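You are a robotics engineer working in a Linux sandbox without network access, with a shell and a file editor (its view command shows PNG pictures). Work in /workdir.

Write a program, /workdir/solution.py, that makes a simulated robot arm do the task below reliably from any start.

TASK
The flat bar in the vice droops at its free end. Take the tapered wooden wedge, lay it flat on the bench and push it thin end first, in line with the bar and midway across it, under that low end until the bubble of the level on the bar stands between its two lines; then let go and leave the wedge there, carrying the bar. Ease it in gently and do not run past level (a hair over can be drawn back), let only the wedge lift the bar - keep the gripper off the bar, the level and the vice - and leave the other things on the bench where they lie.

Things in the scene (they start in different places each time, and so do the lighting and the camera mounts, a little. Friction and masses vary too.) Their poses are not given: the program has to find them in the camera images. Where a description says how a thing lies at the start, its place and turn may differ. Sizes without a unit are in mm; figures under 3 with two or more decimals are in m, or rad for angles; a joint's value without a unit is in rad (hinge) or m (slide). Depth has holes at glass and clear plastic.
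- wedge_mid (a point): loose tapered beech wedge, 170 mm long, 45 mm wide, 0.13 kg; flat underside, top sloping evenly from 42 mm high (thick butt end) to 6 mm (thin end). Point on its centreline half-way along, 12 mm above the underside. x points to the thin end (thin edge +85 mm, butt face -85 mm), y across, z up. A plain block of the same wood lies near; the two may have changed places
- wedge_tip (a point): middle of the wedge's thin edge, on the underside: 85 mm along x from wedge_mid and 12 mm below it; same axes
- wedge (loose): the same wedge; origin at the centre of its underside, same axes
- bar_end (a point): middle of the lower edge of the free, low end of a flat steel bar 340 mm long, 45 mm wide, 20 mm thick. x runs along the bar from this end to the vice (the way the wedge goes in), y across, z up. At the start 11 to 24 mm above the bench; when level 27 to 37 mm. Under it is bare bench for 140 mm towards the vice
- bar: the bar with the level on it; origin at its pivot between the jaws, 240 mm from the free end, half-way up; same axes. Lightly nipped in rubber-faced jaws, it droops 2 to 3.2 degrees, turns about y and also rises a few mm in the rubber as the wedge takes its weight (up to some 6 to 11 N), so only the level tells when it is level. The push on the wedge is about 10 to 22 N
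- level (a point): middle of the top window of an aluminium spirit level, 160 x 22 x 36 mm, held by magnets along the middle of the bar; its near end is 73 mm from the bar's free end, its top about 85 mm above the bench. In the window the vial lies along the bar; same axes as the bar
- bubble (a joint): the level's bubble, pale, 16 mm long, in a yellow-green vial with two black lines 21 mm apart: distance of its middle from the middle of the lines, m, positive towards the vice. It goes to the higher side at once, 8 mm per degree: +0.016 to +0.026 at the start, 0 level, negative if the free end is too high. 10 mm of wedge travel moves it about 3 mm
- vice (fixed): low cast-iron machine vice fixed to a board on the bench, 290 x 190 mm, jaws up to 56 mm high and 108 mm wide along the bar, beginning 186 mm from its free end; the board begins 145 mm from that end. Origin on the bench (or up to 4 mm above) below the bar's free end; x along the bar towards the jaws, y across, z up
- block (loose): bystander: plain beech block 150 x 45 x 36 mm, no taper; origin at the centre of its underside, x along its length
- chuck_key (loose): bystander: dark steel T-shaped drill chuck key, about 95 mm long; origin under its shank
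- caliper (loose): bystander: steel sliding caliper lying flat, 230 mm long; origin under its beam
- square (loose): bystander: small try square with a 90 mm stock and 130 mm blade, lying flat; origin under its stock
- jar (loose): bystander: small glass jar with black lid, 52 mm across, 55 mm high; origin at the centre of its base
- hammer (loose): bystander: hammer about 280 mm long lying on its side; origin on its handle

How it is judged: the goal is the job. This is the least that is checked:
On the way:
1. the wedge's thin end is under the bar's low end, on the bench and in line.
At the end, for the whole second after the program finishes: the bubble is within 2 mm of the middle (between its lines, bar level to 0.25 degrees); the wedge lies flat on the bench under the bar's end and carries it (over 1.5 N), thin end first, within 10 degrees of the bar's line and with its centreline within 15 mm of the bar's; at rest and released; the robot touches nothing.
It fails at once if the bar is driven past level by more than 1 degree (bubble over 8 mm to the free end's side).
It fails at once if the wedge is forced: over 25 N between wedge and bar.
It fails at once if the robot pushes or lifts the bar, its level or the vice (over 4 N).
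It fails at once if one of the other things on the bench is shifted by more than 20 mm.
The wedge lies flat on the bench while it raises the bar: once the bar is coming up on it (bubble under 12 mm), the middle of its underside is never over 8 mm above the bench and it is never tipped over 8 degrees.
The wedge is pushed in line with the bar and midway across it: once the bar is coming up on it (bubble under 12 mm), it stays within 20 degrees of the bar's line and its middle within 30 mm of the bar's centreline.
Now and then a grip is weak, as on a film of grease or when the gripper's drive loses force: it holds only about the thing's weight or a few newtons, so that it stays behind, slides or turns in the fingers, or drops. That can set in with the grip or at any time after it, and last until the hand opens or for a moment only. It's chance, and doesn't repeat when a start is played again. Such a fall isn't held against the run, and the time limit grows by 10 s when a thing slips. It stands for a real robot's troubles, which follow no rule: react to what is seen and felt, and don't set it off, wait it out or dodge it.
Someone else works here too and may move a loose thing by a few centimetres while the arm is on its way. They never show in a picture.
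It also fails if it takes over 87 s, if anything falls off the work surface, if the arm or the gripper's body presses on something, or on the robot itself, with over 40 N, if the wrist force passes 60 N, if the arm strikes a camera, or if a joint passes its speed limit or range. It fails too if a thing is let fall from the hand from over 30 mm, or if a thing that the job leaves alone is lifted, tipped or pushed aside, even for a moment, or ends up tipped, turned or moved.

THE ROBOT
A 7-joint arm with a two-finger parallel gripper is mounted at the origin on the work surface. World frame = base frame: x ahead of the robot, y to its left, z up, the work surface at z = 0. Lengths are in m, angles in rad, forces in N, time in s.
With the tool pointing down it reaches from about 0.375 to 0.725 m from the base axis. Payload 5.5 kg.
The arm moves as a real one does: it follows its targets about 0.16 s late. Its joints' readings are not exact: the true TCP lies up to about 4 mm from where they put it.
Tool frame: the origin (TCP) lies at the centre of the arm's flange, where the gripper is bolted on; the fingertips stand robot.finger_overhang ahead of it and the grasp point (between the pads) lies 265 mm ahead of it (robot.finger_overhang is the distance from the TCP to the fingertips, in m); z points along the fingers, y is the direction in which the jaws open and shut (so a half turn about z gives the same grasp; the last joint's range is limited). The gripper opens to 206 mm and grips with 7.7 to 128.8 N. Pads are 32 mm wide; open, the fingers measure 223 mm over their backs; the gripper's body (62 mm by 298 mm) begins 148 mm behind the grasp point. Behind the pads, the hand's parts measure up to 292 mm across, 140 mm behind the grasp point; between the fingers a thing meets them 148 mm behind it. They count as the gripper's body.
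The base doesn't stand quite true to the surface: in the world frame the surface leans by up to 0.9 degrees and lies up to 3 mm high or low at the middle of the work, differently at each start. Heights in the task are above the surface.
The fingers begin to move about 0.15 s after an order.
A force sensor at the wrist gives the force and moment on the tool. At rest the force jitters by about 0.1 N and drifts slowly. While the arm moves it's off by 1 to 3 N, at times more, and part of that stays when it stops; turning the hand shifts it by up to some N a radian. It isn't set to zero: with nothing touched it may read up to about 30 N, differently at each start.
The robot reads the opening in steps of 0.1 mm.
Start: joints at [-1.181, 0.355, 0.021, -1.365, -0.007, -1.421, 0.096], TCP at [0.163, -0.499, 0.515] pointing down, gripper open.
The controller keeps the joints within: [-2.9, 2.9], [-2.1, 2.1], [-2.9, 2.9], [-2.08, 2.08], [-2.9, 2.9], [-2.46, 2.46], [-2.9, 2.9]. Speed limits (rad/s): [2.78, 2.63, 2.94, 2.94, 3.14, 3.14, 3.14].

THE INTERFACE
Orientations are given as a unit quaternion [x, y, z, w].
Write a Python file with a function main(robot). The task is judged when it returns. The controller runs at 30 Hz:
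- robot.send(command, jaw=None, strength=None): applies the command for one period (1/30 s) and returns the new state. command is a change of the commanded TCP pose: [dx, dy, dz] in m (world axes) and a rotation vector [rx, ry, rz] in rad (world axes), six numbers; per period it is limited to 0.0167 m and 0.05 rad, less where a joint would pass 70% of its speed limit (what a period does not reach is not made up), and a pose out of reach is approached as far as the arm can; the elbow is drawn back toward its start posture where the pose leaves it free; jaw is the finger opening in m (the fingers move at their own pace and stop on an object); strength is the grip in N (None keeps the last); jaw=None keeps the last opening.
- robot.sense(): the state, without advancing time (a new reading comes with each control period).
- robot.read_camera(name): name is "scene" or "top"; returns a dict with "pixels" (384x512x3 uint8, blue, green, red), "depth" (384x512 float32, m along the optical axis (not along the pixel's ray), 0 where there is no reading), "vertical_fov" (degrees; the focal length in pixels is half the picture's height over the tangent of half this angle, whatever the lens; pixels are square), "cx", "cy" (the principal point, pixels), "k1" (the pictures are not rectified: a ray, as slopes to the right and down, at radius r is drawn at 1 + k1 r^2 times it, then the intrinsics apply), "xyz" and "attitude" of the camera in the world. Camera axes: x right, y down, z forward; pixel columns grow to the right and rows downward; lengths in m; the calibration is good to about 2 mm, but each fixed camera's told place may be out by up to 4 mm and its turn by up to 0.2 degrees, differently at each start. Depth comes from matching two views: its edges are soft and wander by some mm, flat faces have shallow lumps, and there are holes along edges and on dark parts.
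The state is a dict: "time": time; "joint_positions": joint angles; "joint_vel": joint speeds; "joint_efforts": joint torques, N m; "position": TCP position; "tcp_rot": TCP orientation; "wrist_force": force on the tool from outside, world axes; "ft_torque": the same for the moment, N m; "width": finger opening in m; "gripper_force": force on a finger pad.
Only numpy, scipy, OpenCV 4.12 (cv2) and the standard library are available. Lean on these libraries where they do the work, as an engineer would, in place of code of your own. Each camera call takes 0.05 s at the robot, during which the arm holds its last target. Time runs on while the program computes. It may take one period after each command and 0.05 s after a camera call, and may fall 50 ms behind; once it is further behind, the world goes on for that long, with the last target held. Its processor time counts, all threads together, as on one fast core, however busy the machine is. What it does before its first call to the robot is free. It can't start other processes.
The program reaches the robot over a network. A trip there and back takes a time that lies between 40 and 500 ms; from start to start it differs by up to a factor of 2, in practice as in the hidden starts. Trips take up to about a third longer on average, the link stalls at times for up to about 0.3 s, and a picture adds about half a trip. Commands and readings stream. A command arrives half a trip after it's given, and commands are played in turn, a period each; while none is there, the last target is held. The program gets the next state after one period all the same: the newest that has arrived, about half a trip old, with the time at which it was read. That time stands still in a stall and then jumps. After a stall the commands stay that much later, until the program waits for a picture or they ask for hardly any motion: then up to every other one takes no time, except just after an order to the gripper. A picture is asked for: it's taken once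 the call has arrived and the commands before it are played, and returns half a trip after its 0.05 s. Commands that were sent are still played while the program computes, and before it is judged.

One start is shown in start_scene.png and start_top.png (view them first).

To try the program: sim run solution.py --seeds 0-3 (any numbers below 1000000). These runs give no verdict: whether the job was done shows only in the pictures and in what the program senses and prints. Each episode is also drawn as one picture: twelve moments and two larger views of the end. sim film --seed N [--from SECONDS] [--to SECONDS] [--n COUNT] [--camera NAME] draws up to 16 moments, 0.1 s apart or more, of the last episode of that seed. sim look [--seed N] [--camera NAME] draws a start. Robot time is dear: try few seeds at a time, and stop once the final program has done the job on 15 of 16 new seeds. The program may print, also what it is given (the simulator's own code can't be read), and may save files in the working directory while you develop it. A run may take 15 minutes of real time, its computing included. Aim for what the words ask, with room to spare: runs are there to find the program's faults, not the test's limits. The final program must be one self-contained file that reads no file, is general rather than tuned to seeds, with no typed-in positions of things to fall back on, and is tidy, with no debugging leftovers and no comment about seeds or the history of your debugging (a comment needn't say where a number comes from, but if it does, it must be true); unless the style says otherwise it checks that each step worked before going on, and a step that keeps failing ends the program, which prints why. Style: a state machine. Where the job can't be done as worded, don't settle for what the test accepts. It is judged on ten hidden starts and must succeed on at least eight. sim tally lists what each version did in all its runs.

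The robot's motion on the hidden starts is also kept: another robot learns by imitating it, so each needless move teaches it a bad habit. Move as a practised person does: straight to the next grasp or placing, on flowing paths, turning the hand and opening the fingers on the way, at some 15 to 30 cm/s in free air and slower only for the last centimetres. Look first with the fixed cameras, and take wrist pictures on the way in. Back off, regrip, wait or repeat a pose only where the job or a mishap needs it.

View /workdir/start_scene.png

View /workdir/start_top.png

```bash
cd /workdir; ls -la; sim --help; sim run --help; sim film --help; sim look --help; nproc; python3 -V
```

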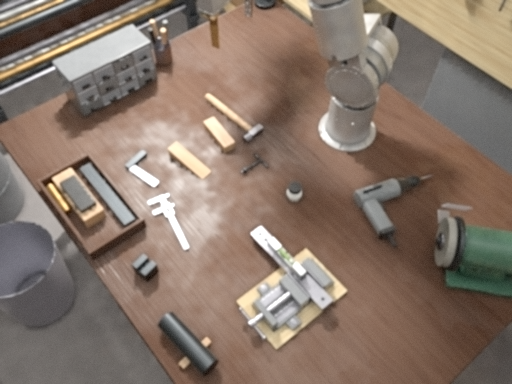

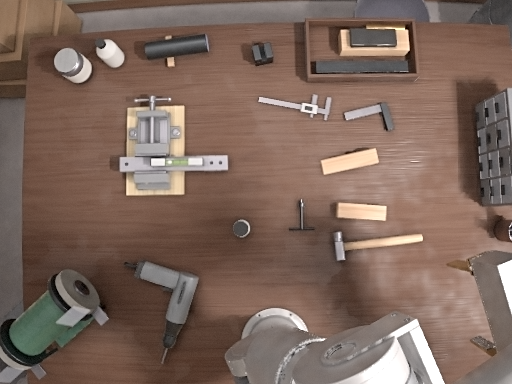

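```text
total 556
drwxr-xr-x  3 agent agent   4096 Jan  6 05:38 .
drwxr-xr-x 23 root  root    4096 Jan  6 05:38 ..
drwxr-xr-x  2 agent agent   4096 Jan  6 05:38 pics
-rw-r--r--  1 agent agent 290083 Jan  1  1970 start_scene.png
-rw-r--r--  1 agent agent 265695 Jan  1  1970 start_top.png
usage: sim [-h] {run,look,film,tally} ...

positional arguments:
  {run,look,film,tally}

options:
  -h, --help            show this help message and exit
usage: sim run [-h] [--seeds SEEDS] [--film] program

positional arguments:
  program

options:
  -h, --help     show this help message and exit
  --seeds SEEDS
  --film
usage: sim film [-h] [--seed SEED] [--from START] [--to STOP] [--n N]
                [--camera CAMERA]

options:
  -h, --help       show this help message and exit
  --seed SEED
  --from START
  --to STOP
  --n N
  --camera CAMERA
usage: sim look [-h] [--seed SEED] [--camera CAMERA]

options:
  -h, --help       show this help message and exit
  --seed SEED
  --camera CAMERA
4
Python 3.13.15
```

```bash
cd /workdir; mkdir -p data; cat > cap.py <<'E'
import numpy as np, pickle, time, os
def main(robot):
    s=robot.sense(); print(s, robot.finger_overhang, [a for a in dir(robot) if not a.startswith('_')])
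    out={'s':s,'top':[],'scene':[]}
    for i in range(3):
        for n in('top','scene'):
            t=robot.sense()['time']
            out[n].append(robot.read_camera(n))
            print(n,robot.sense()['time']-t)
    for n in('top','scene'):
        print({k:v for k,v in out[n][0].items() if k not in('pixels','depth')})
    k=len([f for f in os.listdir('data') if f.startswith('cap')])
    pickle.dump(out,open('data/cap%d_%d.pkl'%(k,int(time.time()*1000)%100000),'wb'))
E
sim run cap.py --seeds 0-5; ls data pics
```

```text
seed 0: ran (3.23 s)
  peaks (forces smoothed over 0.04 s; joint_speed as a share of its limit): {'wrist_N': 0.04, 'joint_speed': 0.0}
  printed:
    {'time': 0.0, 'joint_positions': array([-1.18149788,  0.35517102,  0.02126013, -1.36593181, -0.00733257,
           -1.42150395,  0.09550204]), 'joint_vel': array([-0.00079144, -0.00028659, -0.00083707,  0.00048648,  0.00055393,
            0.00067983, -0.00014712]), 'joint_efforts': array([-3.14678697e-01, -6.32233952e+01, -3.62446491e+00,  2.88745057e+01,
           -2.14115247e+00,  3.36295422e-02,  5.45566794e-03]), 'position': array([ 0.1625647 , -0.49907319,  0.51500234]), 'tcp_rot': array([ 8.09213248e-01, -5.87514846e-01, -3.67099983e-04, -2.99164869e-04]), 'wrist_force': array([  5.8976    ,  11.38105277, -19.06618856]), 'ft_torque': array([ 0.37761533, -0.01796312,  0.10426523]), 'gripper_force': 0.0, 'width': 0.205547} 0.2769 ['PlanningError', 'finger_overhang', 'read_camera', 'send', 'sense']
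    top 0.2417
    scene 0.3083
    top 0.32499999999999996
    scene 0.33329999999999993
    top 0.3167
    scene 0.3250000000000002
    {'vertical_fov': 52.88120545564225, 'cx': 258.54041175928046, 'cy': 190.8631576476043, 'k1': -0.11721512586323163, 'xyz': array([0.38088837, 0.01510039, 1.21406878]), 'attitude': array([-0.70409959,  0.70849072, -0.03167838,  0.03579316])}
    {'vertical_fov': 40.5326111835634, 'cx': 258.5093835368188, 'cy': 192.85589761987634, 'k1': 0.05636467383213792, 'xyz': array([1.09230753, 0.79693487, 1.56235874]), 'attitude': array([ 0.31218864,  0.90590861, -0.26845999, -0.09898016])}
seed 1: ran (3.92 s)
  peaks (forces smoothed over 0.04 s; joint_speed as a share of its limit): {'wrist_N': 0.08, 'joint_speed': 0.0}
  printed:
    {'time': 0.0, 'joint_positions': array([-1.18150725,  0.35517322,  0.02125166, -1.36592603, -0.00733546,
           -1.42149961,  0.09549958]), 'joint_vel': array([-6.47774795e-04, -5.86630364e-05,  8.58957028e-04,  4.46487366e-04,
            3.75475370e-04,  5.31780604e-04,  3.27327133e-04]), 'joint_efforts': array([ 6.96861374e-01, -7.28483334e+01, -3.20009000e+00,  3.78695566e+01,
           -2.03183405e+00,  7.53844191e-03,  5.14342142e-03]), 'position': array([ 0.16255681, -0.49907775,  0.51500386]), 'tcp_rot': array([ 8.09209004e-01, -5.87520696e-01, -3.65179519e-04, -2.94692112e-04]), 'wrist_force': array([  1.70749872, -10.8171882 ,  -4.91559224]), 'ft_torque': array([ 0.02875359, -0.01535001,  0.02807481]), 'gripper_force': 0.0, 'width': 0.205547} 0.2769 ['PlanningError', 'finger_overhang', 'read_camera', 'send', 'sense']
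    top 0.3
    scene 0.44170000000000004
    top 0.42500000000000004
    scene 0.47499999999999987
    top 0.4416
    scene 0.4083999999999999
    {'vertical_fov': 52.88120545564225, 'cx': 258.54041175928046, 'cy': 190.8631576476043, 'k1': -0.11721512586323163, 'xyz': array([0.38088444, 0.0360701 , 1.23535704]), 'attitude': array([-0.69917883,  0.71344371, -0.03294596,  0.0325821 ])}
    {'vertical_fov': 40.5326111835634, 'cx': 258.5093835368188, 'cy': 192.85589761987634, 'k1': 0.05636467383213792, 'xyz': array([1.11260861, 0.78919692, 1.50849464]), 'attitude': array([ 0.32071068,  0.90094459, -0.27291397, -0.10469706])}
seed 2: ran (3.72 s)
  peaks (forces smoothed over 0.04 s; joint_speed as a share of its limit): {'wrist_N': 0.07, 'joint_speed': 0.0}
  printed:
    {'time': 0.0, 'joint_positions': array([-1.18149229,  0.35517191,  0.02126071, -1.36593181, -0.00733281,
           -1.42149966,  0.09550022]), 'joint_vel': array([ 0.0004304 ,  0.00021588,  0.00033207, -0.00072051,  0.00032489,
            0.00064865, -0.00016685]), 'joint_efforts': array([-5.54307571e-01, -6.31553315e+01, -3.73173723e+00,  2.88820174e+01,
           -2.57202369e+00,  3.90537077e-02, -9.37742787e-04]), 'position': array([ 0.1625681 , -0.49907318,  0.51500186]), 'tcp_rot': array([ 8.09215597e-01, -5.87511612e-01, -3.65638496e-04, -2.98293594e-04]), 'wrist_force': array([ -0.44053825,  -4.14890843, -16.35338494]), 'ft_torque': array([ 0.08610523, -0.24457328,  0.05847729]), 'gripper_force': 0.0, 'width': 0.205547} 0.2769 ['PlanningError', 'finger_overhang', 'read_camera', 'send', 'sense']
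    top 0.275
    scene 0.4333
    top 0.4084
    scene 0.3833
    top 0.4083000000000001
    scene 0.38339999999999996
    {'vertical_fov': 52.88120545564225, 'cx': 258.54041175928046, 'cy': 190.8631576476043, 'k1': -0.11721512586323163, 'xyz': array([0.3719537 , 0.04009477, 1.23645029]), 'attitude': array([ 0.71167313, -0.70060447,  0.04166289, -0.03064209])}
    {'vertical_fov': 40.5326111835634, 'cx': 258.5093835368188, 'cy': 192.85589761987634, 'k1': 0.05636467383213792, 'xyz': array([1.10776034, 0.79840912, 1.55026654]), 'attitude': array([ 0.32366279,  0.90096841, -0.2736299 , -0.0928709 ])}
seed 3: ran (3.35 s)
  peaks (forces smoothed over 0.04 s; joint_speed as a share of its limit): {'wrist_N': 0.09, 'joint_speed': 0.0}
  printed:
    {'time': 0.0, 'joint_positions': array([-1.18148946,  0.35517552,  0.02126566, -1.3659236 , -0.0073279 ,
           -1.42149871,  0.09550074]), 'joint_vel': array([ 5.68409486e-05,  4.03410800e-04, -2.09724698e-04, -1.23985890e-04,
            1.43238424e-04, -9.82258677e-04, -1.80122637e-04]), 'joint_efforts': array([-9.37307055e-01, -6.40098216e+01, -4.10921947e+00,  3.77716054e+01,
           -2.22149829e+00, -3.44060035e-02,  6.66802377e-03]), 'position': array([ 0.16257366, -0.49907474,  0.51500239]), 'tcp_rot': array([ 8.09217407e-01, -5.87509121e-01, -3.61544069e-04, -2.99730223e-04]), 'wrist_force': array([ 5.3619779 , -0.03254392,  0.47928692]), 'ft_torque': array([-0.00654383, -0.07224129,  0.03896285]), 'gripper_force': 0.0, 'width': 0.205547} 0.2769 ['PlanningError', 'finger_overhang', 'read_camera', 'send', 'sense']
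    top 0.2333
    scene 0.3584
    top 0.32499999999999996
    scene 0.35
    top 0.3500000000000001
    scene 0.33329999999999993
    {'vertical_fov': 52.88120545564225, 'cx': 258.54041175928046, 'cy': 190.8631576476043, 'k1': -0.11721512586323163, 'xyz': array([0.37007034, 0.03070431, 1.23462845]), 'attitude': array([ 0.71448718, -0.69830929,  0.02502693, -0.03529671])}
    {'vertical_fov': 40.5326111835634, 'cx': 258.5093835368188, 'cy': 192.85589761987634, 'k1': 0.05636467383213792, 'xyz': array([1.08737093, 0.79192217, 1.5524095 ]), 'attitude': array([ 0.32168444,  0.90290614, -0.27084823, -0.08899925])}
seed 4: ran (3.74 s)
  peaks (forces smoothed over 0.04 s; joint_speed as a share of its limit): {'wrist_N': 0.05, 'joint_speed': 0.0}
  printed:
    {'time': 0.0, 'joint_positions': array([-1.18150582,  0.35517481,  0.02125376, -1.36592902, -0.0073348 ,
           -1.42149955,  0.09549803]), 'joint_vel': array([-2.08765844e-04, -3.63086751e-04, -5.41708245e-04,  1.06717954e-03,
            2.28527624e-06, -1.41079048e-03,  2.88113478e-05]), 'joint_efforts': array([ 5.81622202e-01, -6.38000787e+01, -3.32038823e+00,  2.87962537e+01,
           -2.05529363e+00, -5.05038294e-03, -2.55720052e-03]), 'position': array([ 0.16255839, -0.49907698,  0.51500181]), 'tcp_rot': array([ 8.09210431e-01, -5.87518729e-01, -3.66754242e-04, -2.96445183e-04]), 'wrist_force': array([-13.33229867,  -1.1050946 ,  -4.03856366]), 'ft_torque': array([-0.05347153,  0.36177096,  0.11415126]), 'gripper_force': 0.0, 'width': 0.205547} 0.2769 ['PlanningError', 'finger_overhang', 'read_camera', 'send', 'sense']
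    top 0.2667
    scene 0.4166
    top 0.4083999999999999
    scene 0.4083000000000001
    top 0.3999999999999999
    scene 0.42500000000000027
    {'vertical_fov': 52.88120545564225, 'cx': 258.54041175928046, 'cy': 190.8631576476043, 'k1': -0.11721512586323163, 'xyz': array([0.37712494, 0.02552569, 1.24238191]), 'attitude': array([ 0.71066057, -0.70174465,  0.03080219, -0.03958808])}
    {'vertical_fov': 40.5326111835634, 'cx': 258.5093835368188, 'cy': 192.85589761987634, 'k1': 0.05636467383213792, 'xyz': array([1.121753  , 0.82836417, 1.5355437 ]), 'attitude': array([ 0.32688629,  0.89645659, -0.28088304, -0.10303228])}
seed 5: ran (3.55 s)
  peaks (forces smoothed over 0.04 s; joint_speed as a share of its limit): {'wrist_N': 0.05, 'joint_speed': 0.0}
  printed:
    {'time': 0.0, 'joint_positions': array([-1.18149402,  0.35516949,  0.02125873, -1.36593496, -0.00733138,
           -1.42150361,  0.09549756]), 'joint_vel': array([-3.80255596e-04, -6.58138548e-04, -1.14997151e-04,  8.83689912e-05,
            1.19850385e-04, -1.35559721e-03, -9.03369002e-04]), 'joint_efforts': array([-4.98903165e-01, -6.28761337e+01, -3.63756008e+00,  2.89122678e+01,
           -2.15704678e+00,  6.17019085e-02,  7.89746154e-03]), 'position': array([ 0.16256583, -0.4990716 ,  0.51500199]), 'tcp_rot': array([ 8.09215268e-01, -5.87512064e-01, -3.67493393e-04, -2.99778246e-04]), 'wrist_force': array([  2.62343575, -13.39333552,  -2.61190844]), 'ft_torque': array([-0.90555286, -0.09372718, -0.41484739]), 'gripper_force': 0.0, 'width': 0.205547} 0.2769 ['PlanningError', 'finger_overhang', 'read_camera', 'send', 'sense']
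    top 0.2583
    scene 0.3667
    top 0.375
    scene 0.3833
    top 0.3667
    scene 0.3999999999999999
    {'vertical_fov': 52.88120545564225, 'cx': 258.54041175928046, 'cy': 190.8631576476043, 'k1': -0.11721512586323163, 'xyz': array([0.37479659, 0.03176021, 1.2247134 ]), 'attitude': array([-0.70119947,  0.71153316, -0.03370563,  0.03006328])}
    {'vertical_fov': 40.5326111835634, 'cx': 258.5093835368188, 'cy': 192.85589761987634, 'k1': 0.05636467383213792, 'xyz': array([1.09770118, 0.77657389, 1.54878755]), 'attitude': array([ 0.29895876,  0.91055382, -0.26746118, -0.09989949])}
6 run
data:
cap0_60715.pkl
cap1_60840.pkl
cap2_61182.pkl
cap3_61409.pkl
cap4_66938.pkl
cap5_67181.pkl

pics:
```

```bash
cd /workdir; ls pics; cat > v1.py <<'E'
import pickle,glob,cv2,numpy as np
fs=sorted(glob.glob('data/cap*.pkl'))
D=[pickle.load(open(f,'rb')) for f in fs]
for n in('top','scene'):
    im=[d[n][0]['pixels'] for d in D]
    cv2.imwrite(f'm_{n}.png',np.vstack([np.hstack(im[:3]),np.hstack(im[3:6])]))
E
python3 v1.py
```

View /workdir/m_top.png

View /workdir/m_scene.png

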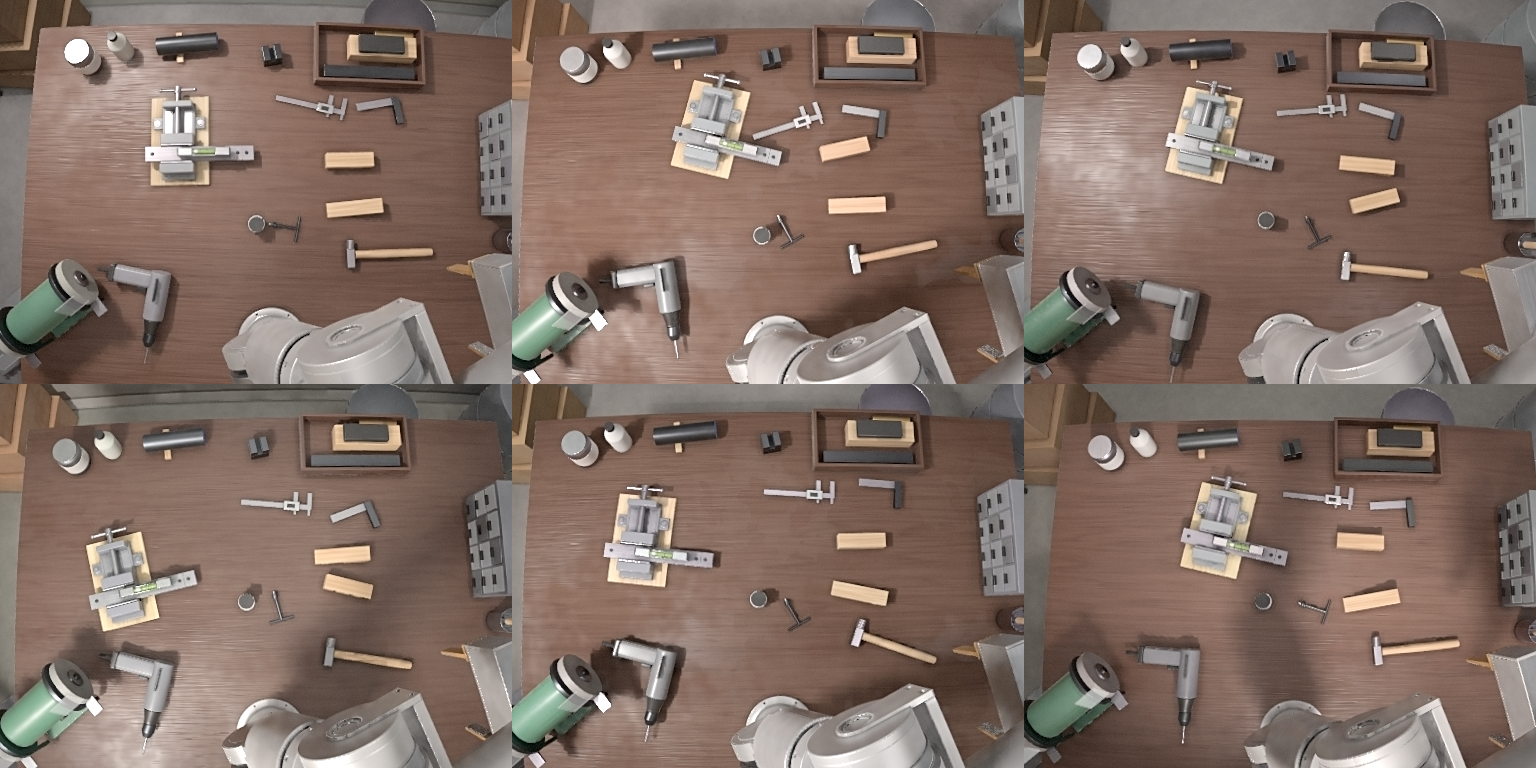

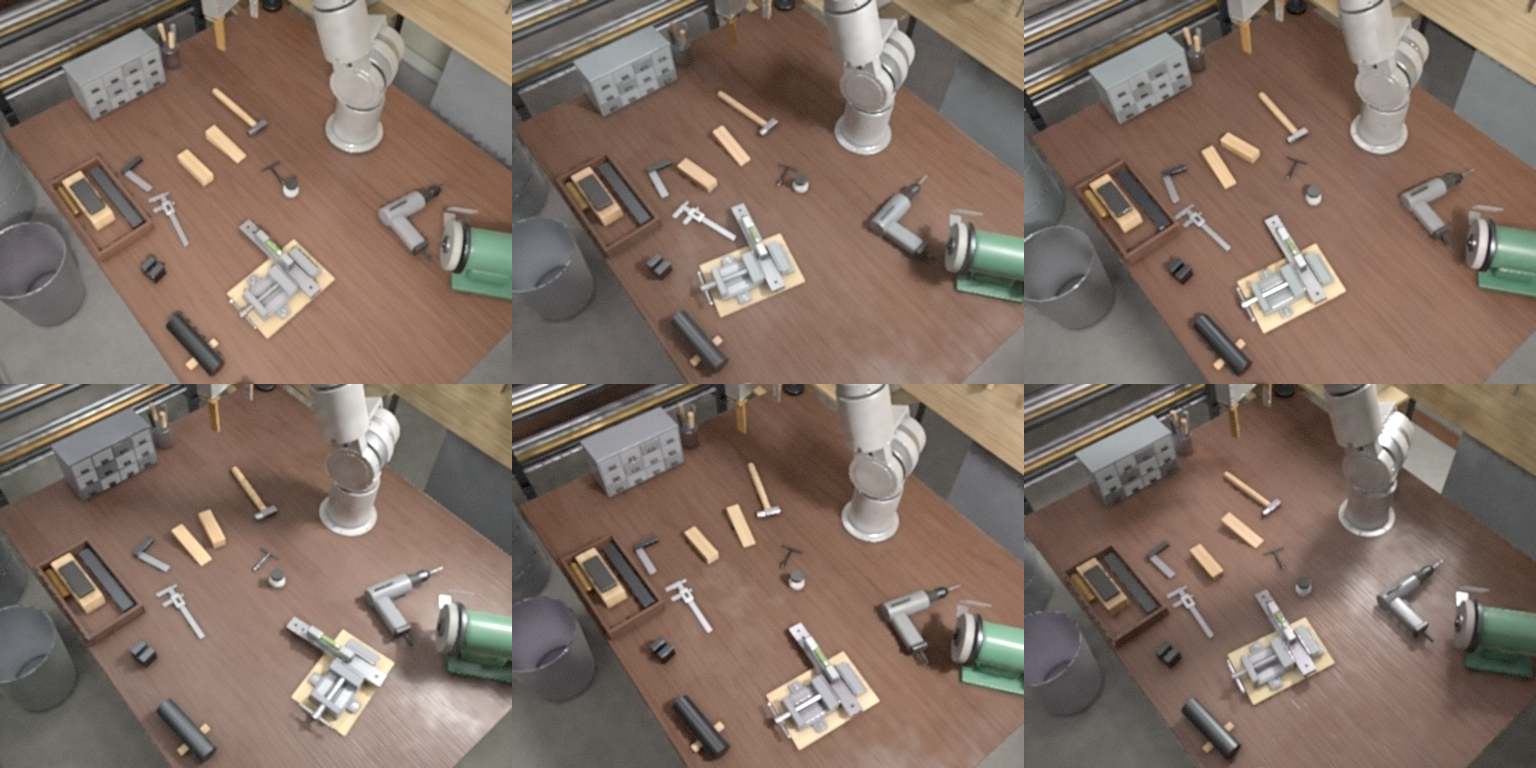

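```bash
cd /workdir; cat > lib0.py <<'E'
import pickle,glob,cv2,numpy as np
from scipy.spatial.transform import Rotation as R
def load():
    fs=sorted(glob.glob('data/cap*.pkl'),key=lambda f:int(f.split('cap')[1].split('_')[0]))
    return [pickle.load(open(f,'rb')) for f in fs]
def cloud(c):
    h,w=c['depth'].shape; f=h/2/np.tan(np.radians(c['vertical_fov'])/2)
    u,v=np.meshgrid(np.arange(w),np.arange(h))
    xd=(u-c['cx'])/f; yd=(v-c['cy'])/f; x,y=xd.copy(),yd.copy()
    for i in range(10):
        k=1+c['k1']*(x*x+y*y); x=xd/k;y=yd/k
    d=c['depth']; P=np.stack([x*d,y*d,d],-1)
    return P@R.from_quat(c['attitude']).as_matrix().T+c['xyz']
E
cat > v2.py <<'E'
from lib0 import *
D=load()
ct=[(203,152),(735,146),(1222,152),(148+0,587),(660,554),(1238,547)]
cs=[(274,246),(757,245),(1289,245),(328,641),(823,661),(1281,628)]
rows=[]
for i,d in enumerate(D):
    r=[]
    for n,c in(('top',ct),('scene',cs)):
        u,v=c[i][0]%512,c[i][1]%384
        for k in range(2):
            r.append(cv2.resize(d[n][k]['pixels'][v-12:v+12,u-20:u+20],None,fx=10,fy=10,interpolation=cv2.INTER_NEAREST))
    rows.append(np.hstack(r))
cv2.imwrite('z.png',np.vstack(rows))
ims=[]
for d in D[:2]:
  r=[]
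  for n in('top','scene'):
    c=d[n][0];P=cloud(c)
    im=cv2.applyColorMap(np.clip((P[...,2]+.015)/.11*255,0,255).astype(np.uint8),cv2.COLORMAP_TURBO); im[c['depth']==0]=0
    r.append(cv2.resize(im[60:340,100:420],None,fx=2.5,fy=2.5,interpolation=cv2.INTER_NEAREST))
  ims.append(np.hstack(r))
cv2.imwrite('h.png',np.vstack(ims))
E
python3 v2.py
```

View /workdir/z.png

View /workdir/h.png

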